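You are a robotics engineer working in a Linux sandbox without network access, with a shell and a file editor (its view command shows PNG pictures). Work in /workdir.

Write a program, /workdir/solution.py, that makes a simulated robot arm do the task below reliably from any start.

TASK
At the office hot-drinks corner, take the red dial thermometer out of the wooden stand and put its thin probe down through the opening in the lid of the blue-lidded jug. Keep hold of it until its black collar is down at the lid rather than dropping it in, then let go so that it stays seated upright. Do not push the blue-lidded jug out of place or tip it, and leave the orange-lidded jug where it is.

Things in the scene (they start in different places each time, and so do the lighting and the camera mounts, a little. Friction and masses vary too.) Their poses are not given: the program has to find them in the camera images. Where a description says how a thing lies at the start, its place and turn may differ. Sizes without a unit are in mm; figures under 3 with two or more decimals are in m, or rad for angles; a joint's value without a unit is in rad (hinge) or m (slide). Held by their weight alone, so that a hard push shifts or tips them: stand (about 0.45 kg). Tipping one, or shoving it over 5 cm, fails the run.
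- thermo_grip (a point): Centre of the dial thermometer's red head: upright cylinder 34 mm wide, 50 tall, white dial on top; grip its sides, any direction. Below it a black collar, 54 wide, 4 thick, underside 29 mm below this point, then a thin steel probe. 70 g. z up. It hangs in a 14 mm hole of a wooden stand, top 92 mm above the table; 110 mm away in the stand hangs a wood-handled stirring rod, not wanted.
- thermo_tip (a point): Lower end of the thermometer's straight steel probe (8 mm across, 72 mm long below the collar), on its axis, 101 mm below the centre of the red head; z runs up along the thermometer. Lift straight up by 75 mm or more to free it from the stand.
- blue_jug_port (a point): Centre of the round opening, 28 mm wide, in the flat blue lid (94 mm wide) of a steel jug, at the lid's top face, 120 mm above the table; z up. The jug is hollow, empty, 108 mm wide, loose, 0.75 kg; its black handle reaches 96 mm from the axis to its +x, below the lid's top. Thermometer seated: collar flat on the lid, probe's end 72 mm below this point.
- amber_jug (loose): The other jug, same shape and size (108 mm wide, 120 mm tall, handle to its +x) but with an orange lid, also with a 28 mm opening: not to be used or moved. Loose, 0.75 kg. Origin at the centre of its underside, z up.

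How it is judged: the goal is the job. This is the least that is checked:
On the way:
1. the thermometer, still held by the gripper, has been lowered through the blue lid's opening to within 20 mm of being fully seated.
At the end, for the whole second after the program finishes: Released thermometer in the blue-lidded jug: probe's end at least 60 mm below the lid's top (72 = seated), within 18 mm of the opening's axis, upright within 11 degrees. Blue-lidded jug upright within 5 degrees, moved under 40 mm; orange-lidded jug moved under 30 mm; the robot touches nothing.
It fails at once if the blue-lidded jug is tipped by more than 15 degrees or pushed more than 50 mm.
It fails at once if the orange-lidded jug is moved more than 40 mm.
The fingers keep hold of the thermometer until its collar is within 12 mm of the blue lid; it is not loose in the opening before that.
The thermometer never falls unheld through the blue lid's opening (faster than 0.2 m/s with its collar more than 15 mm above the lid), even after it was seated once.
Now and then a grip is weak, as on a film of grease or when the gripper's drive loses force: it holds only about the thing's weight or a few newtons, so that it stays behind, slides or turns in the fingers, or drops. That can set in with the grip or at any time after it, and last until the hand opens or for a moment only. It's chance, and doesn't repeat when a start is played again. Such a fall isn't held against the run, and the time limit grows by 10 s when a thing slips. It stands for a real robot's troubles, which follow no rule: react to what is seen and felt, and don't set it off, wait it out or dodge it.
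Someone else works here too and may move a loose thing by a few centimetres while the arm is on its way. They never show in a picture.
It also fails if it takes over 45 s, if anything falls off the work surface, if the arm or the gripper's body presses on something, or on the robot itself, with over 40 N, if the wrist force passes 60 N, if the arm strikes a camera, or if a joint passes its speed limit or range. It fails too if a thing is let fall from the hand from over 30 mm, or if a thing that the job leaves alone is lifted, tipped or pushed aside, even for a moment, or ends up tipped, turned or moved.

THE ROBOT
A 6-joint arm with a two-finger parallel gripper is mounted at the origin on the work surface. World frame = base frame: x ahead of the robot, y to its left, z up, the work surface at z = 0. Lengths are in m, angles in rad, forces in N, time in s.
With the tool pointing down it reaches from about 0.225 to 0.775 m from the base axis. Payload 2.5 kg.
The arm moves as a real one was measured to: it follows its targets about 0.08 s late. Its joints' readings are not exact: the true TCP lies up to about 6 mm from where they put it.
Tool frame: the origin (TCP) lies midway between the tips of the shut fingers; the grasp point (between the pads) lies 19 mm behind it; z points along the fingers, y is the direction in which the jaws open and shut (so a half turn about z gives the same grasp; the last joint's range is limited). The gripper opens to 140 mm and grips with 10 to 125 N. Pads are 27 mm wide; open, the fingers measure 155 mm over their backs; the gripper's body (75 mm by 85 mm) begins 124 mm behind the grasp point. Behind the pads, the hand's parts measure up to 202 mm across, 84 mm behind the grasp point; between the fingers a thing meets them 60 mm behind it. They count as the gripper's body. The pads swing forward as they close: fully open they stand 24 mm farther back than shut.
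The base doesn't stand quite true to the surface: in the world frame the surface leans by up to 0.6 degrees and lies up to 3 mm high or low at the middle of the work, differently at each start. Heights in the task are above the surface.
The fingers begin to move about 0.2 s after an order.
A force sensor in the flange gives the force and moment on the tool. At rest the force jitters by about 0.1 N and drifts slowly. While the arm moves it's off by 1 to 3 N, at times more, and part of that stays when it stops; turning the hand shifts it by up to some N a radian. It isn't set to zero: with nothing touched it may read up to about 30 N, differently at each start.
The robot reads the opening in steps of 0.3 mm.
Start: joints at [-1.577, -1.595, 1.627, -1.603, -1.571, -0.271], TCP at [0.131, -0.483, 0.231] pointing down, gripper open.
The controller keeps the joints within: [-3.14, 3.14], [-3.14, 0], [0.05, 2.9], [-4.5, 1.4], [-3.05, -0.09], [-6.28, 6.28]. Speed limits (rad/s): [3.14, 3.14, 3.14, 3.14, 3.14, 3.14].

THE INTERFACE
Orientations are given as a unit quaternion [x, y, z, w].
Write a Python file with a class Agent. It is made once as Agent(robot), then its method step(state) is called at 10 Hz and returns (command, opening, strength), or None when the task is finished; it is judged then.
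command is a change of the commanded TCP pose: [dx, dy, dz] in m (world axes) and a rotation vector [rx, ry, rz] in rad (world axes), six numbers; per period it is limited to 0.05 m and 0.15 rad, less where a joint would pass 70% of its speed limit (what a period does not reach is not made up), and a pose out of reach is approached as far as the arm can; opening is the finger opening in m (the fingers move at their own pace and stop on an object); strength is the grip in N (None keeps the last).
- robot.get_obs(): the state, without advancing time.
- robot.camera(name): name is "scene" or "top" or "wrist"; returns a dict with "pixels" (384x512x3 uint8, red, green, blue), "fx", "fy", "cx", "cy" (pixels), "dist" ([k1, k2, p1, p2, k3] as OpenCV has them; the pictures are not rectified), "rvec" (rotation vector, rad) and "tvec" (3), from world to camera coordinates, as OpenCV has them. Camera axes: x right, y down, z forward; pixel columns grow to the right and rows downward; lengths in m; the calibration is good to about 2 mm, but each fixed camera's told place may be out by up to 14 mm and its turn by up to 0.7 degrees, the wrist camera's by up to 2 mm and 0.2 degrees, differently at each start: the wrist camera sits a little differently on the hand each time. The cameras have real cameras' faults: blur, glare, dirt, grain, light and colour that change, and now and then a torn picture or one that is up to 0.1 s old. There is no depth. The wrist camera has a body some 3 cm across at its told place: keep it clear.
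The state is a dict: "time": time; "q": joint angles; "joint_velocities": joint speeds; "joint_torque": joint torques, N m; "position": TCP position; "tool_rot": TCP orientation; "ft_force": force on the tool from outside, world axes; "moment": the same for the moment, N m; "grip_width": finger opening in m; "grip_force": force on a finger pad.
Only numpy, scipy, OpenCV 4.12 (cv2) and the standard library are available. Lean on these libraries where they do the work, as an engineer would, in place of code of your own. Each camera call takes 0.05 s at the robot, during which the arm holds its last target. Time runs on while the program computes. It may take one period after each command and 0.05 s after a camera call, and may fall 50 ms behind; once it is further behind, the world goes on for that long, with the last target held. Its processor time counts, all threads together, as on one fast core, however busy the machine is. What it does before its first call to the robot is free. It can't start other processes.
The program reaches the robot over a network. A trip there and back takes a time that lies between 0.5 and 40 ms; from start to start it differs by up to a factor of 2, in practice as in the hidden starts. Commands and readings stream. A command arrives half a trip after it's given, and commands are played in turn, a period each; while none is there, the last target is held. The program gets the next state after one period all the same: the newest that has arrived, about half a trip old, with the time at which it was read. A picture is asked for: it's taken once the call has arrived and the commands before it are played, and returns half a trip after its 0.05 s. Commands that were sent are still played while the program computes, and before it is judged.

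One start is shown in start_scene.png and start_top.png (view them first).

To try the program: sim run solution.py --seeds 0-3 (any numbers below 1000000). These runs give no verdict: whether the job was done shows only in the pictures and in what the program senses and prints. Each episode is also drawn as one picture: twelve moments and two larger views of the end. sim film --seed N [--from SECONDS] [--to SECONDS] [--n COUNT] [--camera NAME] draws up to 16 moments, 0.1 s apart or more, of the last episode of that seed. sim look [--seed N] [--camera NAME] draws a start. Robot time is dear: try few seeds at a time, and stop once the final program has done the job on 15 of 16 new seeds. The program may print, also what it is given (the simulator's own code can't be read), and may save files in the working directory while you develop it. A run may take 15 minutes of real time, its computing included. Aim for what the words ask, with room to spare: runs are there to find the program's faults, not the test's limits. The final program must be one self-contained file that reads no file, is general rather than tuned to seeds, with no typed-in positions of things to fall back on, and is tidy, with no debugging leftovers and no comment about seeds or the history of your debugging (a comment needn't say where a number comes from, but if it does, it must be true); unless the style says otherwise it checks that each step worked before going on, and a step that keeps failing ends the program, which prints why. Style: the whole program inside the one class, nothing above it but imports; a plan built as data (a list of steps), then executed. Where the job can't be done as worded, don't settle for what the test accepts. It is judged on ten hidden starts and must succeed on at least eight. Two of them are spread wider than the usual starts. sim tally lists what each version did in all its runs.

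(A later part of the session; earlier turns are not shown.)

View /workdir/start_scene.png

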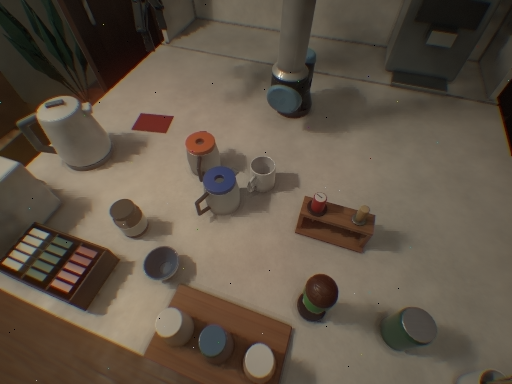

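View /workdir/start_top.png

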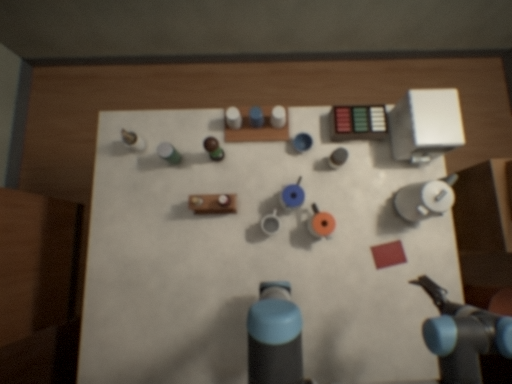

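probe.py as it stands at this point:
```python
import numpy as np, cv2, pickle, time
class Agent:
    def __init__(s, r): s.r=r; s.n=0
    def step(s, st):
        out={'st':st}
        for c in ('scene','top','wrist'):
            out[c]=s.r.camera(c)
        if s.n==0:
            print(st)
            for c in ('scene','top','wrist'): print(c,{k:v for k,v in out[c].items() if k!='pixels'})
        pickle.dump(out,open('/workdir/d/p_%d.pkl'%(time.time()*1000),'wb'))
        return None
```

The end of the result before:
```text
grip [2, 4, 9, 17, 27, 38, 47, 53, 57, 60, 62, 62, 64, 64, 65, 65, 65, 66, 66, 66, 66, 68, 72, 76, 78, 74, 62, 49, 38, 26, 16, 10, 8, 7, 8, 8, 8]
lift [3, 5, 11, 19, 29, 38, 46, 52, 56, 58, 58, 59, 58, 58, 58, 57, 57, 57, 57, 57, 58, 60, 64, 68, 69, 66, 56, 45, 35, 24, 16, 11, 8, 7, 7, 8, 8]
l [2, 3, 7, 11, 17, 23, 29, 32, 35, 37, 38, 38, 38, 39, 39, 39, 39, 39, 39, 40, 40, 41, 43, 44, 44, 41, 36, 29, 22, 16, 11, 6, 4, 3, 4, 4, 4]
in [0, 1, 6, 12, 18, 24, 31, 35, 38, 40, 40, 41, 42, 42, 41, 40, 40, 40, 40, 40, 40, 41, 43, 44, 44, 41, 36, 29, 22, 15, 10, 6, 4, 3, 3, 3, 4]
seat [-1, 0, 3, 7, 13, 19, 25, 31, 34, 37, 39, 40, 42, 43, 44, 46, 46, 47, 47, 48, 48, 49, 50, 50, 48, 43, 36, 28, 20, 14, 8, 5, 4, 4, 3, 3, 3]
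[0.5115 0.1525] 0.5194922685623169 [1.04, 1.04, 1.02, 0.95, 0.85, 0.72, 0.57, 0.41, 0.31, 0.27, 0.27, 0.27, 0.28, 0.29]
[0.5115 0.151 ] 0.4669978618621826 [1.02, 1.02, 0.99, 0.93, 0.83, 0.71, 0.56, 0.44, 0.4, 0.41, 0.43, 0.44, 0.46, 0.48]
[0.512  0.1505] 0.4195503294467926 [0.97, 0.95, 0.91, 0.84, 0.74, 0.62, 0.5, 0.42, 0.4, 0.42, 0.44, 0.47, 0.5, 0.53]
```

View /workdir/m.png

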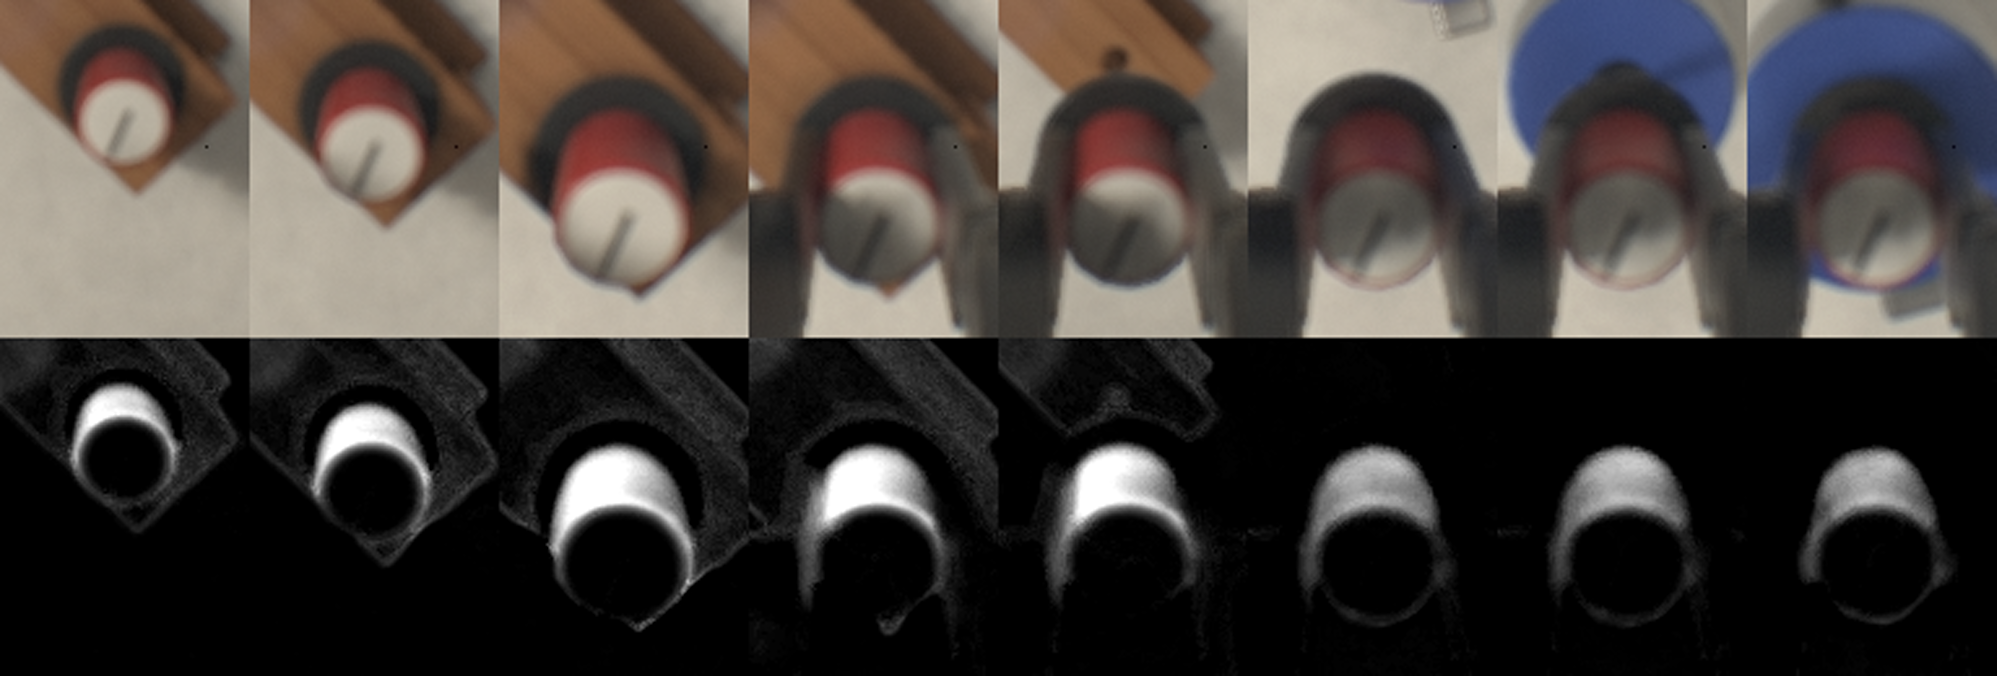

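```bash
cd /workdir; cat > solution.py <<'E'
import cv2
import numpy as np
from scipy.optimize import least_squares
from scipy.spatial.transform import Rotation


class Agent:
    """Moves the dial thermometer from its stand into the blue-lidded jug."""

    LID_Z, LID_RADIUS, STAND_Z = 0.120, 0.047, 0.092
    HEAD_RADIUS, HEAD_HALF, DIAL_RADIUS = 0.017, 0.025, 0.0155
    COLLAR_DROP, TIP_DROP = 0.029, 0.101

    PERIOD = 0.1
    OPEN, GRIP_FORCE, FIRM_FORCE = 0.075, 30.0, 70.0
    GRIP_DEPTH = 0.014
    TRAVEL_Z, CARRY_TIP_Z = 0.26, 0.18
    CONTACT_FORCE = 5.0
    MAX_FAILURES = 4
    UP = np.array([0.0, 0.0, 1.0])

    class StepFailed(Exception):
        """A step's check did not pass."""

    class Dropped(StepFailed):
        """The thermometer is no longer safely in the fingers."""

    def __init__(self, robot):
        self.robot = robot
        self.plan = [
            ("survey", self.survey, "survey"),
            ("sight jug", self.sight_jug, "survey"),
            ("sight thermometer", self.sight_thermometer, "survey"),
            ("grip", self.grip, "sight thermometer"),
            ("lift", self.lift, "sight thermometer"),
            ("carry", self.carry, "carry"),
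            ("align", self.align, "carry"),
            ("insert", self.insert, "carry"),
            ("release", self.release, "release"),
            ("verify", self.verify, "sight thermometer"),
        ]
        self.opening, self.strength = self.OPEN, self.GRIP_FORCE
        self.holding = False
        self.commands = None

    def step(self, state):
        self.state = state
        if self.commands is None:
            self.adopt_measured_pose()
            self.commands = self.execute()
        command = next(self.commands, None)
        return None if command is None else (command, self.opening, self.strength)

    def execute(self):
        names = [name for name, _, _ in self.plan]
        failures = dict.fromkeys(names, 0)
        index = 0
        while index < len(self.plan):
            name, action, fallback = self.plan[index]
            try:
                yield from action()
                index += 1
            except self.StepFailed as failure:
                print(f"{self.state['time']:.1f} s: '{name}' failed: {failure}")
                failures[name] += 1
                if failures[name] >= self.MAX_FAILURES:
                    print(f"Giving up: '{name}' keeps failing.")
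                    return
                if isinstance(failure, self.Dropped):
                    fallback = "sight thermometer"
                index = names.index(fallback)
        print("Done: the thermometer is seated in the blue-lidded jug.")

    # steps
    def survey(self):
        yield from self.wait(1)
        centre, half, cell = np.array([0.45, 0.0]), 0.65, 0.004
        views = [self.look(name) for name in ("scene", "top")]
        found = []
        for scorer, floor in ((self.lid_score, self.LID_Z), (self.upright_score, self.STAND_Z)):
            scene, top = (scorer(view, centre, half, cell, floor) for view in views)
            xy, score = self.peak(scene * cv2.dilate(top, np.ones((11, 11))), centre, half, cell)
            print(xy, score)
            found.append(np.r_[xy, floor])
        self.port, self.seat = found

    def sight_jug(self):
        yield from self.view_from_above(self.port, 0.05)
        port = yield from self.measure(self.lid_score, self.port, 0.09, 0.5)
        if port is None:
            raise self.StepFailed("no blue lid under the hand")
        self.port = port

    def sight_thermometer(self):
        yield from self.open_hand()
        for spot in sorted((self.seat, self.port), key=lambda p: 0 if p is self.seat else 1):
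            yield from self.view_from_above(spot, 0.0, 0.22 + spot[2] - self.STAND_Z)
            seat = yield from self.measure(self.upright_score, spot, 0.07, 0.25)
            if seat is not None:
                self.seat = seat
                return
        raise self.StepFailed("no thermometer")

    def grip(self):
        for _ in range(3):
            head = self.seat + self.COLLAR_DROP * self.UP
            yield from self.move(head + 0.045 * self.UP, speed=0.15)
            seat = yield from self.measure(self.upright_score, self.seat, 0.06, 0.2)
            if seat is None:
                raise self.StepFailed("lost sight of the thermometer")
            shift, self.seat = np.linalg.norm(seat - self.seat), seat
            if shift < 0.006:
                break
        else:
            raise self.StepFailed("the thermometer keeps moving")
        head = self.seat + self.COLLAR_DROP * self.UP
        if (yield from self.move(head - self.GRIP_DEPTH * self.UP, speed=0.07, guard=8.0)):
            raise self.StepFailed("the fingers met something")
        seat = yield from self.measure(self.upright_score, self.seat, 0.05, 0.15)
        if seat is None or np.linalg.norm(seat - self.seat) > 0.007:
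            raise self.StepFailed("the head is not between the fingers")
        self.opening, self.strength = 0.0, self.GRIP_FORCE
        for _ in range(15):
            width = self.state["grip_width"]
            yield from self.wait(1)
            if width < self.OPEN - 0.01 and abs(self.state["grip_width"] - width) < 0.0005:
                break
        if abs(self.state["grip_width"] - 2 * self.HEAD_RADIUS) > 0.006:
            raise self.StepFailed("the fingers did not close on the head")
        self.first_hold = self.hold = np.array([self.to_tool(head)[0], self.to_tool(head)[2], 0.0])
        view = self.look("wrist")
        band = self.red_band(view)
        if band is None:
            raise self.StepFailed("no red head")
        self.band_bias = band - self.expected_band(view, self.hold)
        print('bias', self.band_bias)
        self.holding = True

    def lift(self):
        yield from self.move(self.position + 0.03 * self.UP, speed=0.08)
        if self.check_hold() > 0.004:
            yield from self.move(self.position - 0.03 * self.UP, speed=0.03, guard=self.CONTACT_FORCE)
            raise self.StepFailed("the thermometer slides in the fingers")

    def carry(self):
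        yield from self.move(self.position + (self.CARRY_TIP_Z - self.tip()[2]) * self.UP, speed=0.22)
        self.check_hold()
        yield from self.move_tip(np.r_[self.port[:2], self.CARRY_TIP_Z], self.facing(self.port), speed=0.35)

    def align(self):
        for _ in range(4):
            self.check_hold()
            port = yield from self.measure(self.lid_score, self.port, 0.08, 0.25)
            if port is None:
                raise self.StepFailed("lost sight of the lid")
            self.port = port
            error = self.port + 0.018 * self.UP - self.tip()
            if np.linalg.norm(error[:2]) < 0.003 and abs(error[2]) < 0.006:
                return
            yield from self.move(self.position + error, speed=0.12)
        raise self.StepFailed("the probe does not settle over the opening")

    def insert(self):
        probe = self.TIP_DROP - self.COLLAR_DROP
        for depth, speed in ((0.015, 0.03), (probe - 0.012, 0.04), (probe + 0.012, 0.012)):
            touched = yield from self.move(self.position + (self.LID_Z - depth - self.tip()[2]) * self.UP,
                                           speed=speed, guard=self.CONTACT_FORCE)
            self.check_hold()
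            gap = self.tip()[2] + probe - self.LID_Z
            print('ins', touched, gap)
            if touched and gap < 0.01:
                return
            if touched:
                raise self.StepFailed("the probe met something")
        if gap > 0.008:
            raise self.StepFailed("not seated")

    def release(self):
        yield from self.open_hand()

    def verify(self):
        yield from self.view_from_above(self.port, 0.0, 0.24)
        port = yield from self.measure(self.lid_score, self.port, 0.05, 0.25)
        seat = yield from self.measure(self.upright_score, self.port, 0.05, 0.25)
        if port is None or seat is None or np.linalg.norm(seat - port) > 0.014:
            raise self.StepFailed("not seated")
        print('final', seat - port)

    # hand
    def open_hand(self):
        self.holding = False
        self.opening = self.OPEN
        for _ in range(15):
            if self.state["grip_width"] > self.OPEN - 0.005:
                return
            yield from self.wait(1)
        raise self.StepFailed("the hand does not open")

    def to_tool(self, point):
        return self.rotation.inv().apply(point - self.position)

    def held_point(self, hold, along, across=0.0):
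        x, z, turn = hold
        return np.array([x + along * np.sin(turn) + across * np.cos(turn), 0.0,
                         z - along * np.cos(turn) + across * np.sin(turn)])

    def tip(self):
        return self.position + self.rotation.apply(self.held_point(self.hold, -self.TIP_DROP))

    def expected_band(self, view, hold):
        points = [self.held_point(hold, -self.HEAD_HALF, self.HEAD_RADIUS),
                  self.held_point(hold, self.HEAD_HALF, self.DIAL_RADIUS)]
        return self.project(view, self.position + self.rotation.apply(points))[:, 1]

    def red_band(self, view):
        u, v = np.rint(self.project(view, self.position[None])[0]).astype(int)
        strip = view["rgb"][v - 70:v + 90, u - 5:u + 6].mean(1)
        red = view["red"][v - 70:v + 90, u - 5:u + 6].mean(1)
        profile = cv2.GaussianBlur(strip[:, 0] - strip[:, 1], (1, 0), 0, sigmaY=1.0).ravel()
        middle = int(np.argmax(np.convolve(red, np.ones(9), "same")))
        if red[middle] < 0.3:
            return None
        half = profile[middle] / 2
        edges = []
        for direction in (-1, 1):
            run = profile[middle::direction]
            k = int(np.argmax(run < half))
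            if k == 0:
                return None
            edges.append(middle + direction * (k - (half - run[k]) / (run[k - 1] - run[k])))
        return np.array(edges) + v - 70

    def check_hold(self):
        view = self.look("wrist")
        band = self.red_band(view)
        if band is None:
            raise self.Dropped("the head is not seen in the fingers")
        band = band - self.band_bias

        def residuals(hold):
            return np.r_[(self.expected_band(view, hold) - band) / 0.5,
                         (hold - self.first_hold) / (0.001, 0.01, 0.04)]

        self.hold = least_squares(residuals, self.hold, x_scale=(0.001, 0.01, 0.04), max_nfev=10).x
        slide = abs(self.hold[1] - self.first_hold[1])
        print(f"{self.state['time']:.1f} hold", band.round(1), ((self.hold - self.first_hold) * (1000, 1000, 57)).round(1), self.state['grip_width'], round(self.state['grip_force'], 1))
        return slide

    # motion
    def adopt_measured_pose(self):
        self.position = np.array(self.state["position"])
        self.rotation = Rotation.from_quat(self.state["tool_rot"])

    def wait(self, periods):
        for _ in range(periods):
            yield np.zeros(6)

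    def facing(self, point):
        return Rotation.from_euler("xz", [np.pi, np.arctan2(point[1], point[0])])

    def view_from_above(self, point, setback, height=TRAVEL_Z):
        rotation = self.facing(point)
        target = np.r_[point[:2], height] - setback * rotation.as_matrix()[:, 0]
        if self.position[2] < 0.21:
            yield from self.move(np.r_[self.position[:2], height], speed=0.2, settle=0)
        yield from self.move(target, rotation, speed=0.5)

    def move_tip(self, target, rotation, speed):
        offset = rotation.apply(self.held_point(self.hold, -self.TIP_DROP))
        yield from self.move(target - offset, rotation, speed)

    def move(self, target, rotation=None, speed=0.2, guard=None, settle=2):
        start, start_rotation = self.position, self.rotation
        turn = np.zeros(3) if rotation is None else (rotation * start_rotation.inv()).as_rotvec()
        seconds = max(np.linalg.norm(target - start) / speed, np.linalg.norm(turn) / 1.2)
        if guard is None:
            steps = int(1.5 * seconds / self.PERIOD) + 3
            shares = (1 - np.cos(np.pi * np.arange(1, steps + 1) / steps)) / 2
        else:
            steps = int(seconds / self.PERIOD) + 1
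            shares = np.arange(1, steps + 1) / steps
        rest_force = self.state["ft_force"]
        for share in np.r_[shares, np.ones(settle)]:
            yield self.command_to(start + share * (target - start),
                                  Rotation.from_rotvec(share * turn) * start_rotation)
            if self.holding and self.state["grip_width"] < self.HEAD_RADIUS * 1.4:
                raise self.Dropped("the fingers have closed")
            if guard and np.linalg.norm(self.state["ft_force"] - rest_force) > guard:
                print('touch', self.state["ft_force"] - rest_force)
                yield self.command_to(np.array(self.state["position"]), self.rotation)
                yield from self.wait(2)
                return True
        return False

    def command_to(self, position, rotation):
        command = np.r_[position - self.position, (rotation * self.rotation.inv()).as_rotvec()]
        self.position, self.rotation = position, rotation
        return command

    # vision
    def look(self, name):
        view = dict(self.robot.camera(name))
        view["K"] = np.array([[view["fx"], 0, view["cx"]], [0, view["fy"], view["cy"]], [0, 0, 1]])
        rgb = cv2.medianBlur(view["pixels"], 3).astype(np.float32)
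        rgb /= np.percentile(rgb[40:300:4, 100:420:4].reshape(-1, 3), 65, axis=0).astype(np.float32)
        r, g, b = cv2.split(rgb + 0.05)
        view["rgb"] = rgb
        view["red"] = np.clip(((r - g) / (r + g) - abs(g - b) / (g + b)) / 0.3, 0, 1)
        view["blue"] = np.clip(((b - g) / (b + g) - 0.6 * abs(g - r) / (g + r)) / 0.15, 0, 1)
        view["white"] = np.minimum(np.minimum(g, b), 1.2)
        return view

    @staticmethod
    def project(view, points):
        return cv2.projectPoints(np.asarray(points, float), view["rvec"], view["tvec"], view["K"], view["dist"])[0][:, 0]

    @staticmethod
    def plan_view(view, feature, centre, half, cell, z):
        rotation = cv2.Rodrigues(view["rvec"])[0]
        corner = np.r_[centre[:2] - half, z]
        to_camera = np.c_[rotation[:, :2] * cell, rotation @ corner + view["tvec"]]
        size = 2 * round(half / cell) + 1
        maps = cv2.initUndistortRectifyMap(view["K"], view["dist"], np.linalg.inv(to_camera), np.eye(3),
                                           (size, size), cv2.CV_32FC1)
        return cv2.remap(view[feature], *maps, cv2.INTER_LINEAR)

    @staticmethod
    def ring(image, inner, outer, cell):
        reach = int(outer / cell) + 1
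        radius = np.hypot(*np.mgrid[-reach:reach + 1, -reach:reach + 1]) * cell
        kernel = ((radius >= inner) & (radius <= outer)).astype(np.float32)
        return cv2.filter2D(image, -1, kernel / kernel.sum(), borderType=cv2.BORDER_REPLICATE)

    @staticmethod
    def peak(score, centre, half, cell):
        _, value, _, cell_xy = cv2.minMaxLoc(score)
        return centre[:2] - half + np.array(cell_xy) * cell, value

    def lid_score(self, view, centre, half, cell, z):
        blue = self.plan_view(view, "blue", centre, half, cell, z)
        band = 0.005 + 2 * cell
        return np.maximum(self.ring(blue, self.LID_RADIUS - band, self.LID_RADIUS, cell)
                          - self.ring(blue, self.LID_RADIUS, self.LID_RADIUS + band, cell), 0)

    def upright_score(self, view, centre, half, cell, z):
        head_z = z + self.COLLAR_DROP
        red = self.plan_view(view, "red", centre, half, cell, head_z)
        white = self.plan_view(view, "white", centre, half, cell, head_z + self.HEAD_HALF)
        band = 0.002 + 1.5 * cell
        dial = (self.ring(white, self.DIAL_RADIUS - 1.5 * band, self.DIAL_RADIUS, cell)
                - self.ring(white, self.DIAL_RADIUS, self.DIAL_RADIUS + band, cell))
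        head = self.ring(red, 0, 0.024, cell) - 2 * self.ring(red, 0.038, 0.056, cell)
        return np.maximum(dial, 0) * np.clip(head / 0.1, 0, 1)

    def measure(self, scorer, guess, reach, least):
        half, cell = reach + 0.04, 0.001
        previous = None
        for _ in range(4):
            score = scorer(self.look("wrist"), guess, half, cell, guess[2])
            xy, value = self.peak(score[40:-40, 40:-40], guess, reach, cell)
            print(f"{self.state['time']:.1f}", scorer.__name__, xy.round(4), round(value, 2))
            if value > least and previous is not None and np.linalg.norm(xy - previous) < 0.0025:
                return np.r_[xy, guess[2]]
            previous = xy if value > least else None
        yield from self.wait(1)
        return None
E
cat > mkdev.sh <<'E'
# dev build: solution + logging
sed 's/^class Agent:/class Core:/' solution.py > dev.py
cat >> dev.py <<'X'

import pickle, time, os
class Agent(Core):
    def __init__(s, r):
        super().__init__(r); s.log=[]; s.sts=[]; s.fn='/workdir/d/r_%d_%d.pkl'%(time.time()*1000,os.getpid())
    def look(s, n):
        v=super().look(n); s.log.append((n[0],n,{k:v[k] for k in ('pixels','fx','fy','cx','cy','dist','rvec','tvec')},s.state)); 
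        with open(s.fn,'ab') as f: pickle.dump((s.log[-1],s.sts),f)
        s.sts=[]
        return v
    def step(s, st):
        if st['time']==0: print(s.fn)
        s.sts.append(st)
        return super().step(st)
X
[ -n "$1" ] && cat $1 >> dev.py
true
E
cat > lg.py <<'E'
import pickle
def load(fn):
    L=[];S=[]
    with open(fn,'rb') as f:
        while True:
            try: a,b=pickle.load(f)
            except EOFError: break
            L.append(a);S+=b
    return L,S
E
sed -i 's/^log=.*/import lg;log=lg.load(sys.argv[1])[0]/' mont.py
python3 - <<'E'
import pickle,glob,numpy as np,cv2
from solution import Agent
class Rb:
    def camera(s,n): return s.d[n]
r=Rb();a=Agent(r)
for f in sorted(glob.glob('d/p_*')):
    r.d=pickle.load(open(f,'rb'))
    c,h,ce=np.array([.45,0]),.65,.004
    v=[a.look(n) for n in('scene','top')]
    for sc,z in((a.lid_score,.12),(a.upright_score,.092)):
        s,t=(sc(x,c,h,ce,z) for x in v); m=s*cv2.dilate(t,np.ones((11,11)))
        o=[]
        for k in range(2):
            xy,val=a.peak(m,c,h,ce);o.append((xy.round(3).tolist(),round(val,4)));cv2.circle(m,cv2.minMaxLoc(m)[3],15,0,-1)
        print(o,end=' ')
    print()
E
```

```text
[([0.408, -0.294], 0.4277), ([0.376, -0.346], 0.0138)] [([0.508, 0.162], 0.0777), ([0.836, -0.27], 0.002)] 
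[([0.596, 0.066], 0.4519), ([0.792, -0.138], 0.0358)] [([0.5, 0.33], 0.0283), ([0.912, -0.458], 0.0009)] 
[([0.684, -0.014], 0.4437), ([0.632, 0.018], 0.0151)] [([0.628, 0.27], 0.0478), ([0.764, 0.194], 0.0021)] 
[([0.628, 0.086], 0.3759), ([0.688, 0.078], 0.0185)] [([0.792, -0.41], 0.0023), ([0.896, -0.294], 0.002)] 
[([0.636, -0.042], 0.3921), ([0.772, -0.138], 0.0104)] [([0.648, 0.234], 0.1337), ([0.836, -0.294], 0.0027)] 
[([0.696, -0.014], 0.4355), ([0.876, 0.046], 0.011)] [([0.644, 0.274], 0.0914), ([0.764, 0.19], 0.0012)] 
[([0.516, -0.086], 0.4305), ([0.752, -0.118], 0.0086)] [([0.604, 0.086], 0.1095), ([0.76, 0.21], 0.0025)] 
[([0.672, 0.11], 0.4774), ([0.74, -0.126], 0.0271)] [([0.528, 0.446], 0.0693), ([0.892, -0.282], 0.0022)]
```

```bash
cd /workdir; cat > an4.py <<'E'
import pickle,glob,numpy as np,cv2
from solution import Agent
class Rb:
    def camera(s,n): return s.d[n]
r=Rb();a=Agent(r)
T=[(.508,.162),(.5,.33),(.628,.27),(.448,.206),(.648,.234),(.644,.274),(.604,.086),(.528,.446)]
for f,t in zip(sorted(glob.glob('d/p_*')),T):
    r.d=pickle.load(open(f,'rb'))
    c,h,ce=np.array([.45,0]),.652,.004
    M=[]
    for n in('scene','top'):
        v=a.look(n)
        red=a.plan_view(v,'red',c,h,ce,.121);w=a.plan_view(v,'white',c,h,ce,.146)
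        dial=np.maximum(a.ring(w,0,.0155,ce)-a.ring(w,.0155,.026,ce),0);r1=a.ring(red,0,.024,ce);r2=a.ring(red,.038,.056,ce)
        j,i=np.rint((np.array(t)-c+h)/ce).astype(int); sub=dial[i-6:i+7,j-6:j+7];di,dj=np.unravel_index(sub.argmax(),sub.shape);i+=di-6;j+=dj-6
        print(n,np.round([dial[i,j],r1[i,j],r2[i,j]],2),end=' ')
        M.append((dial,r1,r2))
    (d0,a0,b0),(d1,a1,b1)=M
    m=d0*np.clip((a0-1.5*b0)/.2,0,1)*cv2.dilate(d1*np.clip(.3+(a1-b1)/.1,.3,1),np.ones((13,13)))
    for k in range(2):
        xy,val=a.peak(m,c,h,ce);print(xy.round(3).tolist(),round(val,4),end=' ');cv2.circle(m,cv2.minMaxLoc(m)[3],15,0,-1)
    print()
E
python3 an4.py
```

```text
scene [0.27 0.33 0.  ] top [0.51 0.12 0.03] [0.51, 0.16] 0.1353 [0.366, -0.372] 0.0036 
scene [0.23 0.54 0.1 ] top [0.33 0.06 0.01] [0.498, 0.332] 0.0589 [0.914, -0.46] 0.0054 
scene [0.26 0.25 0.1 ] top [0.36 0.29 0.07] [0.626, 0.272] 0.0464 [0.766, 0.196] 0.0069 
scene [0.31 0.51 0.06] top [0.41 0.17 0.11] [0.446, 0.208] 0.114 [0.894, -0.468] 0.0052 
scene [0.32 0.32 0.04] top [0.4  0.32 0.03] [0.65, 0.236] 0.131 [0.334, -0.38] 0.0074 
scene [0.33 0.39 0.05] top [0.27 0.26 0.03] [0.642, 0.272] 0.0909 [0.35, -0.376] 0.0043 
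scene [0.28 0.19 0.04] top [0.48 0.22 0.02] [0.602, 0.088] 0.0897 [0.366, -0.428] 0.006 
scene [0.24 0.53 0.06] top [0.27 0.43 0.04] [0.526, 0.448] 0.0644 [0.894, -0.264] 0.0053
```

```bash
cd /workdir; python3 - <<'E'
s=open('solution.py').read()
a=s.index("    def survey(self):");b=s.index("    def sight_jug")
s=s[:a]+'''    def survey(self):
        yield from self.wait(1)
        centre, half, cell = np.array([0.45, 0.0]), 0.652, 0.004
        lids, heads = [], []
        for name, least_red in (("scene", 0.0), ("top", 0.3)):
            view = self.look(name)
            lids.append(self.lid_score(view, centre, half, cell, self.LID_Z))
            heads.append(self.upright_score(view, centre, half, cell, self.STAND_Z, least_red))
        found = []
        for (scene, top), floor in ((lids, self.LID_Z), (heads, self.STAND_Z)):
            xy, score = self.peak(scene * cv2.dilate(top, np.ones((13, 13))), centre, half, cell)
            print(xy, score)
            found.append(np.r_[xy, floor])
        self.port, self.seat = found

'''+s[b:]
a=s.index("    def upright_score");b=s.index("    def measure")
s=s[:a]+'''    def upright_score(self, view, centre, half, cell, z, least_red=0.0):
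        head_z = z + self.COLLAR_DROP
        red = self.plan_view(view, "red", centre, half, cell, head_z)
        white = self.plan_view(view, "white", centre, half, cell, head_z + self.HEAD_HALF)
        band = 0.001 + 2.4 * cell
        dial = (self.ring(white, self.DIAL_RADIUS - 1.5 * band, self.DIAL_RADIUS, cell)
                - self.ring(white, self.DIAL_RADIUS, self.DIAL_RADIUS + band, cell))
        head = self.ring(red, 0, 0.024, cell) - 1.5 * self.ring(red, 0.038, 0.056, cell)
        return np.maximum(dial, 0) * np.clip(head / 0.12, least_red, 1)

'''+s[b:]
open('solution.py','w').write(s)
E
sh mkdev.sh; sim run dev.py --seeds 0-3
```

```text
seed 0: ran (28.95 s)
  peaks (forces smoothed over 0.04 s; joint_speed as a share of its limit): {'wrist_N': 45.76, 'joint_speed': 0.38}
  printed:
    /workdir/d/r_1799213354637_6545.pkl
    [0.63  0.084] 0.3976973593235016
    [0.446 0.208] 0.03602004796266556
    2.8 lid_score [0.644 0.088] 0.78
    2.8 lid_score [0.644 0.088] 0.78
    4.0 upright_score [0.465 0.21 ] 0.44
    4.0 upright_score [0.465 0.21 ] 0.44
    5.2 upright_score [0.465 0.208] 0.2
    5.2 upright_score [0.465 0.208] 0.2
    6.4 upright_score [0.464 0.208] 0.16
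    6.4 upright_score [0.464 0.208] 0.15
    bias [1.58318909 3.13610799]
    8.3 hold [196.4 217.5] [ 0.3  6.3 -0.5] 0.032526 34.2
    touch [-5.41260231 -1.81533652 35.51808768]
    9.6 s: 'lift' failed: the thermometer slides in the fingers
    11.5 upright_score [0.467 0.208] 0.42
    11.5 upright_score [0.467 0.208] 0.42
    12.7 upright_score [0.466 0.207] 0.22
    12.7 upright_score [0.466 0.207] 0.22
    13.9 upright_score [0.466 0.207] 0.14
    13.9 upright_score [0.466 0.207] 0.14
    13.9 upright_score [0.466 0.207] 0.14
    13.9 upright_score [0.466 0.207] 0.14
    14.4 s: 'grip' failed: the head is not between the fingers
    16.0 upright_score [0.467 0.208] 0.42
    16.0 upright_score [0.467 0.208] 0.42
    17.1 upright_score [0.466 0.207] 0.22
    17.1 upright_score [0.466 0.207] 0.22
    18.4 upright_score [0.466 0.207] 0.14
    18.4 upright_score [0.466 0.207] 0.14
    18.4 upright_score [0.466 0.207] 0.14
    18.4 upright_score [0.466 0.207] 0.14
    18.8 s: 'grip' failed: the head is not between the fingers
    20.4 upright_score [0.467 0.208] 0.42
    20.4 upright_score [0.467 0.208] 0.42
    21.5 upright_score [0.466 0.207] 0.22
    21.5 upright_score [0.466 0.207] 0.22
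    22.8 upright_score [0.466 0.207] 0.14
    22.8 upright_score [0.466 0.207] 0.14
    22.8 upright_score [0.466 0.207] 0.14
    22.8 upright_score [0.466 0.207] 0.14
    23.2 s: 'grip' failed: the head is not between the fingers
    24.8 upright_score [0.467 0.208] 0.42
    24.8 upright_score [0.467 0.208] 0.42
    26.0 upright_score [0.466 0.207] 0.22
    26.0 upright_score [0.466 0.207] 0.22
    27.2 upright_score [0.466 0.207] 0.14
    27.2 upright_score [0.466 0.207] 0.14
    27.2 upright_score [0.466 0.207] 0.14
    27.2 upright_score [0.466 0.207] 0.14
    27.6 s: 'grip' failed: the head is not between the fingers
    Giving up: 'grip' keeps failing.
seed 1: ran (21.03 s)
  peaks (forces smoothed over 0.04 s; joint_speed as a share of its limit): {'wrist_N': 15.35, 'joint_speed': 0.34}
  printed:
    /workdir/d/r_1799213354530_6548.pkl
    [ 0.686 -0.016] 0.4822915196418762
    [0.626 0.272] 0.08849698305130005
    2.7 lid_score [ 0.68  -0.016] 0.82
    2.7 lid_score [ 0.68  -0.016] 0.82
    4.2 upright_score [0.624 0.278] 0.36
    4.2 upright_score [0.624 0.278] 0.36
    5.3 upright_score [0.624 0.278] 0.32
    5.3 upright_score [0.624 0.278] 0.32
    6.6 upright_score [0.623 0.277] 0.33
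    6.6 upright_score [0.623 0.277] 0.34
    bias [3.10533051 4.2144044 ]
    8.4 hold [198.6 220.3] [ 0.   0.5 -0.1] 0.032804 29.5
    9.8 hold [198.1 220. ] [ 0.1  1.7 -0.4] 0.032804 29.5
    11.6 hold [198.5 220.9] [ 0.   0.1 -0.5] 0.032804 29.5
    11.6 lid_score [ 0.681 -0.017] 0.58
    11.6 lid_score [ 0.681 -0.017] 0.58
    12.8 hold [198.7 221.2] [ 0.  -0.5 -0.5] 0.032804 29.5
    12.8 lid_score [ 0.68  -0.017] 0.57
    12.8 lid_score [ 0.681 -0.017] 0.57
    14.4 hold [198.8 220.9] [ 0.  -0.3 -0.3] 0.032804 29.5
    ins False 0.056801394633799684
    15.9 hold [199.1 220.9] [-0.  -0.7 -0. ] 0.032804 29.5
    ins False 0.012355660041592331
    touch [-1.60860085  1.0419145  14.21530022]
    17.5 hold [199.  220.9] [ 0.  -0.3 -0.2] 0.032804 29.6
    ins True 3.448499453921616e-05
    19.4 lid_score [ 0.68  -0.017] 0.82
    19.4 lid_score [ 0.68  -0.017] 0.81
    19.4 upright_score [ 0.679 -0.015] 0.44
    19.4 upright_score [ 0.679 -0.015] 0.44
    final [-0.001  0.002  0.   ]
    Done: the thermometer is seated in the blue-lidded jug.
seed 2: ran (21.17 s)
  peaks (forces smoothed over 0.04 s; joint_speed as a share of its limit): {'wrist_N': 12.21, 'joint_speed': 0.33}
  printed:
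    /workdir/d/r_1799213354588_6547.pkl
    [ 0.406 -0.296] 0.4070553779602051
    [0.51 0.16] 0.13542577624320984
    1.6 lid_score [ 0.397 -0.323] 0.8
    1.6 lid_score [ 0.397 -0.323] 0.8
    3.6 upright_score [0.512 0.151] 0.44
    3.6 upright_score [0.512 0.151] 0.44
    4.7 upright_score [0.512 0.151] 0.36
    4.7 upright_score [0.512 0.151] 0.36
    5.9 upright_score [0.512 0.151] 0.3
    5.9 upright_score [0.512 0.151] 0.3
    bias [2.17466693 4.14122362]
    7.6 hold [198.8 220.6] [ 0.  -0.1 -0.2] 0.032804 29.4
    9.0 hold [198.6 220.6] [ 0.   0.3 -0.3] 0.032804 29.4
    11.6 hold [199.1 220.5] [-0.  -0.3  0.2] 0.032804 29.4
    11.6 lid_score [ 0.397 -0.324] 0.54
    11.6 lid_score [ 0.397 -0.324] 0.54
    12.8 hold [199.1 220.4] [-0.  -0.3  0.3] 0.032804 29.4
    12.8 lid_score [ 0.397 -0.324] 0.53
    12.8 lid_score [ 0.397 -0.324] 0.53
    14.3 hold [199.1 220.4] [-0.  -0.3  0.3] 0.032804 29.4
    ins False 0.05697417333033605
    15.8 hold [199.3 220.1] [-0.  -0.3  0.7] 0.032804 29.4
    ins False 0.012053114077131888
    touch [-0.48294023  0.80504377  6.40062212]
    17.5 hold [200.  220.1] [-0.1 -1.   1.2] 0.032804 29.6
    ins True -0.0022651432168193653
    19.6 lid_score [ 0.397 -0.324] 0.78
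    19.6 lid_score [ 0.397 -0.324] 0.77
    19.6 upright_score [ 0.397 -0.325] 0.43
    19.6 upright_score [ 0.397 -0.325] 0.43
    final [ 0.    -0.001  0.   ]
    Done: the thermometer is seated in the blue-lidded jug.
seed 3: ran (20.71 s)
  peaks (forces smoothed over 0.04 s; joint_speed as a share of its limit): {'wrist_N': 15.04, 'joint_speed': 0.38}
  printed:
    /workdir/d/r_1799213354476_6550.pkl
    [0.598 0.068] 0.4607895016670227
    [0.498 0.332] 0.026394883170723915
    2.7 lid_score [0.596 0.064] 0.79
    2.7 lid_score [0.595 0.064] 0.79
    4.2 upright_score [0.498 0.333] 0.53
    4.2 upright_score [0.498 0.333] 0.53
    5.3 upright_score [0.497 0.332] 0.51
    5.3 upright_score [0.497 0.332] 0.51
    6.5 upright_score [0.497 0.332] 0.49
    6.5 upright_score [0.497 0.332] 0.49
    bias [-0.79665646  0.86007252]
    8.3 hold [199.  220.5] [-0.  -0.2  0.1] 0.032804 29.4
    9.6 hold [198.9 220.5] [0.  0.1 0. ] 0.032804 29.4
    11.4 hold [199.1 220.8] [-0.  -0.6  0.1] 0.032804 29.4
    11.4 lid_score [0.597 0.064] 0.54
    11.4 lid_score [0.597 0.064] 0.54
    12.6 hold [199.1 220.8] [-0.  -0.7  0. ] 0.032804 29.4
    12.6 lid_score [0.597 0.064] 0.55
    12.6 lid_score [0.597 0.064] 0.55
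    14.2 hold [199.1 220.8] [-0.  -0.8  0.1] 0.032804 29.4
    ins False 0.05702291944885449
    15.7 hold [199.2 220.8] [-0.  -0.8  0.1] 0.032804 29.4
    ins False 0.012055759904758157
    touch [-3.39940048 -0.41550483 11.98386209]
    17.2 hold [199.3 220.9] [-0.  -0.6  0. ] 0.032804 29.6
    ins True 0.0008898230369730892
    19.1 lid_score [0.596 0.063] 0.79
    19.1 lid_score [0.596 0.063] 0.79
    19.1 upright_score [0.598 0.064] 0.53
    19.1 upright_score [0.598 0.064] 0.53
    final [0.002 0.001 0.   ]
    Done: the thermometer is seated in the blue-lidded jug.
seed 0 drawn, picture: /workdir/pics/film_15_0.png
seed 1 drawn, picture: /workdir/pics/film_15_1.png
seed 2 drawn, picture: /workdir/pics/film_15_2.png
seed 3 drawn, picture: /workdir/pics/film_15_3.png
4 run
```

```bash
cd /workdir; cat > crop.py <<'E'
import sys,cv2,numpy as np,lg
log=lg.load(sys.argv[1])[0]
log=[l for l in log if l[1]=='wrist'][int(sys.argv[2]):][:20]
ims=[cv2.putText(cv2.resize(c['pixels'][140:300,186:346,::-1],None,fx=2.4,fy=2.4,interpolation=cv2.INTER_CUBIC),'%.1f'%(st['time']),(5,20),0,.6,(0,255,0),2) for t,n,c,st in log]
while len(ims)%5: ims.append(ims[0]*0)
cv2.imwrite('m.png',np.vstack([np.hstack(ims[i:i+5]) for i in range(0,len(ims),5)]))
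E
python3 crop.py d/r_1799213354637_6545.pkl 2; python3 -c "
import lg
L,S=lg.load('d/r_1799213354637_6545.pkl')
for s in S:
    if 6.3<s['time']<10.3: print(round(s['time'],2),s['position'].round(4),(s['ft_force']-S[0]['ft_force']).round(1),s['grip_width'],round(s['grip_force'],1))"
```

View /workdir/m.png

```text
6.32 [0.4649 0.208  0.1079] [-7.6 -5.3 -0.3] 0.07506 0.0
6.42 [0.4649 0.208  0.1069] [-6.8 -5.1 -0. ] 0.07506 0.0
6.67 [0.465 0.208 0.107] [-6.9 -5.   0.5] 0.07506 0.0
6.78 [0.465 0.208 0.107] [-6.8 -5.2  0.4] 0.07506 0.0
6.88 [0.465 0.208 0.107] [-6.9 -5.1  0.1] 0.058935999999999995 0.0
6.97 [0.465  0.2081 0.107 ] [-6.9 -4.3  1.7] 0.033915999999999995 1.7
7.08 [0.4652 0.208  0.1072] [-6.9 -5.3  2. ] 0.032804 29.4
7.17 [0.4652 0.208  0.1072] [-7.1 -5.1  1.8] 0.032804 29.4
7.36 [0.4651 0.208  0.1073] [-7.  -5.1 -1.3] 0.032804 29.3
7.46 [0.4649 0.208  0.1084] [-6.9 -5.1 -1.7] 0.032804 29.4
7.56 [0.4649 0.208  0.1115] [-6.6 -4.5 -1.4] 0.032804 29.5
7.66 [0.4649 0.208  0.1163] [-6.9 -5.3 -1.5] 0.033637999999999994 6.2
7.76 [0.4649 0.208  0.1219] [-6.8 -4.7 -0.9] 0.032526 34.2
7.86 [0.465  0.208  0.1276] [-6.  -5.4 -0.2] 0.032526 34.2
7.96 [0.465  0.208  0.1323] [-7.6 -5.4 -1.1] 0.032526 34.2
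8.06 [0.465  0.208  0.1356] [-6.4 -4.8 -1.2] 0.032526 34.2
8.16 [0.465  0.208  0.1368] [-6.8 -5.1 -1.1] 0.032526 34.2
8.26 [0.465 0.208 0.137] [-6.6 -5.3 -1.1] 0.032526 34.2
8.44 [0.465  0.208  0.1366] [-7.4 -5.4 -0.4] 0.032526 34.2
8.54 [0.465  0.208  0.1342] [-6.7 -4.8 -1. ] 0.032526 34.2
8.64 [0.465  0.208  0.1315] [-7.4 -6.  -0.8] 0.032526 34.2
8.74 [0.465  0.208  0.1288] [-6.5 -5.1 -0.6] 0.032526 34.2
8.84 [0.465  0.208  0.1261] [-7.2 -5.  -0.8] 0.032526 34.2
8.94 [0.465  0.208  0.1233] [-7.9 -5.8 -0.7] 0.032526 34.2
9.04 [0.465  0.208  0.1206] [-7.6 -5.8 -0.6] 0.032526 34.2
9.14 [0.465  0.208  0.1179] [-6.7 -5.1 -0.4] 0.032526 34.2
9.24 [0.4649 0.208  0.1151] [-7.2 -5.2 -0.5] 0.032526 34.2
9.34 [0.4659 0.2082 0.1137] [-12.   -7.1  34.5] 0.032526 37.5
9.44 [0.4669 0.2084 0.1137] [-13.9  -7.2  36. ] 0.032526 37.7
9.54 [0.4665 0.2083 0.1142] [-5.9 -5.4  2.3] 0.032526 34.7
9.64 [0.4664 0.2083 0.1142] [-6.  -5.5  4. ] 0.032526 34.8
9.74 [0.4664 0.2083 0.1142] [-6.5 -5.4  4.4] 0.032526 34.8
9.84 [0.4664 0.2083 0.1142] [-6.1 -5.7  4.5] 0.032526 34.8
9.94 [0.466  0.2082 0.1138] [-7.1 -5.8  0.3] 0.04865 0.0
10.04 [0.4659 0.2082 0.1138] [-7.5 -6.1  0.7] 0.073114 0.0
10.14 [0.4658 0.2081 0.1141] [-7.  -5.5 -0.4] 0.07506 0.0
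10.24 [0.4658 0.2081 0.1169] [-7.6 -4.6 -0.7] 0.07506 0.0
```

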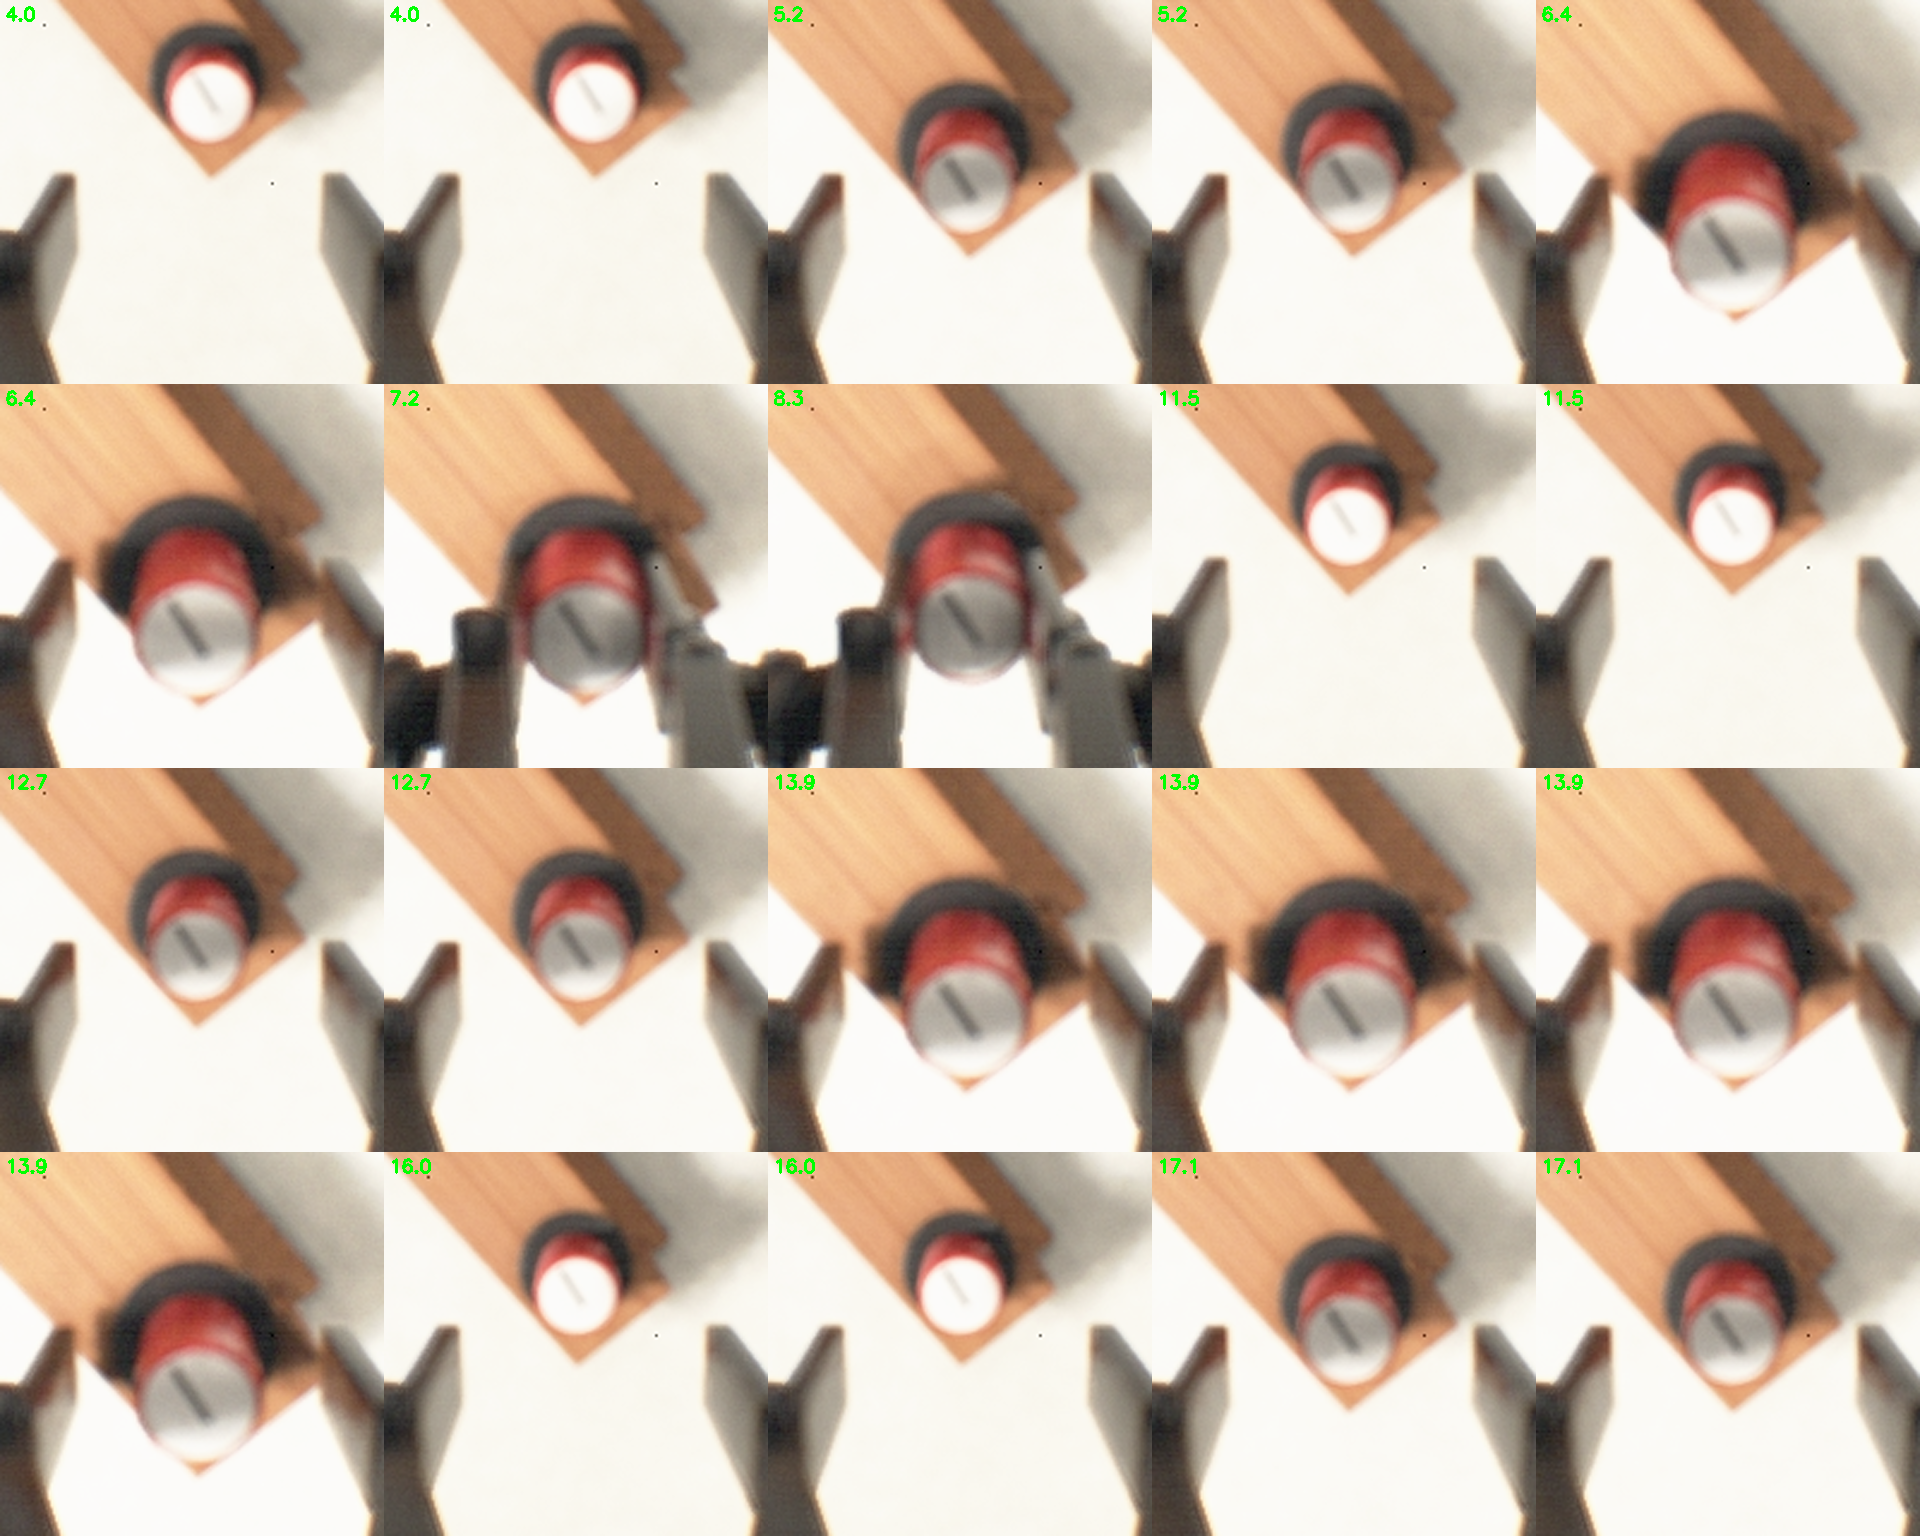

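```bash
cd /workdir; python3 - <<'E'
s=open('solution.py').read()
s=s.replace('view["white"] = np.minimum(np.minimum(g, b), 1.2)','view["white"] = np.minimum(np.minimum(g, b), 1.2) - 0.5 * view["red"]')
s=s.replace("0.075, 30.0, 70.0","0.075, 20.0, 70.0")
s=s.replace('''        if self.check_hold() > 0.004:
            yield from self.move(self.position - 0.03 * self.UP, speed=0.03, guard=self.CONTACT_FORCE)
''','''        slide = self.check_hold()
        if slide > 0.004:
            yield from self.move(self.position - max(0.026 - slide, 0) * self.UP, speed=0.02, guard=self.CONTACT_FORCE)
''')
open('solution.py','w').write(s)
E
cat > drop0.py <<'E'

class Agent(Agent):
    def carry(s):
        yield from s.move(s.position + (s.CARRY_TIP_Z - s.tip()[2]) * s.UP, speed=0.22)
        p=(s.port+s.seat)/2; p[2]=s.CARRY_TIP_Z
        yield from s.move_tip(p,s.facing(p),0.3)
        yield from s.open_hand()
        for i in range(8):
            yield from s.wait(4); s.look('wrist')
        yield from s.view_from_above(p,0.06,0.3)
        s.look('wrist');s.look('scene');s.look('top')
        s.plan=s.plan[:6]
E
sh mkdev.sh drop0.py; sim run dev.py --seeds 0-2 | grep -v _score
```

```text
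seed 0: ran (17.12 s)
  peaks (forces smoothed over 0.04 s; joint_speed as a share of its limit): {'wrist_N': 2.59, 'joint_speed': 0.38}
  printed:
    /workdir/d/r_1799213448922_15445.pkl
    [0.63  0.084] 0.3976973593235016
    [0.446 0.208] 0.056582942605018616
    bias [1.6349897  3.01729192]
    8.3 hold [198.3 220.8] [ 0.1  0.3 -0.7] 0.033082 19.9
    Done: the thermometer is seated in the blue-lidded jug.
seed 1: ran (17.44 s)
  peaks (forces smoothed over 0.04 s; joint_speed as a share of its limit): {'wrist_N': 2.03, 'joint_speed': 0.34}
  printed:
    /workdir/d/r_1799213448955_15446.pkl
    [ 0.686 -0.016] 0.4822915196418762
    [0.63  0.272] 0.13857024908065796
    bias [3.10260308 4.18328733]
    8.4 hold [198.7 220.4] [ 0.   0.4 -0.1] 0.033082 19.8
    Done: the thermometer is seated in the blue-lidded jug.
seed 2: ran (17.07 s)
  peaks (forces smoothed over 0.04 s; joint_speed as a share of its limit): {'wrist_N': 2.68, 'joint_speed': 0.33}
  printed:
    /workdir/d/r_1799213448645_15447.pkl
    [ 0.406 -0.296] 0.4070553779602051
    [0.506 0.16 ] 0.18116381764411926
    bias [2.21200924 4.159109  ]
    7.6 hold [198.8 220.6] [ 0.  -0.1 -0.1] 0.033082 20.0
    Done: the thermometer is seated in the blue-lidded jug.
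seed 0 drawn, picture: /workdir/pics/film_18_0.png
seed 1 drawn, picture: /workdir/pics/film_18_1.png
seed 2 drawn, picture: /workdir/pics/film_18_2.png
3 run
```

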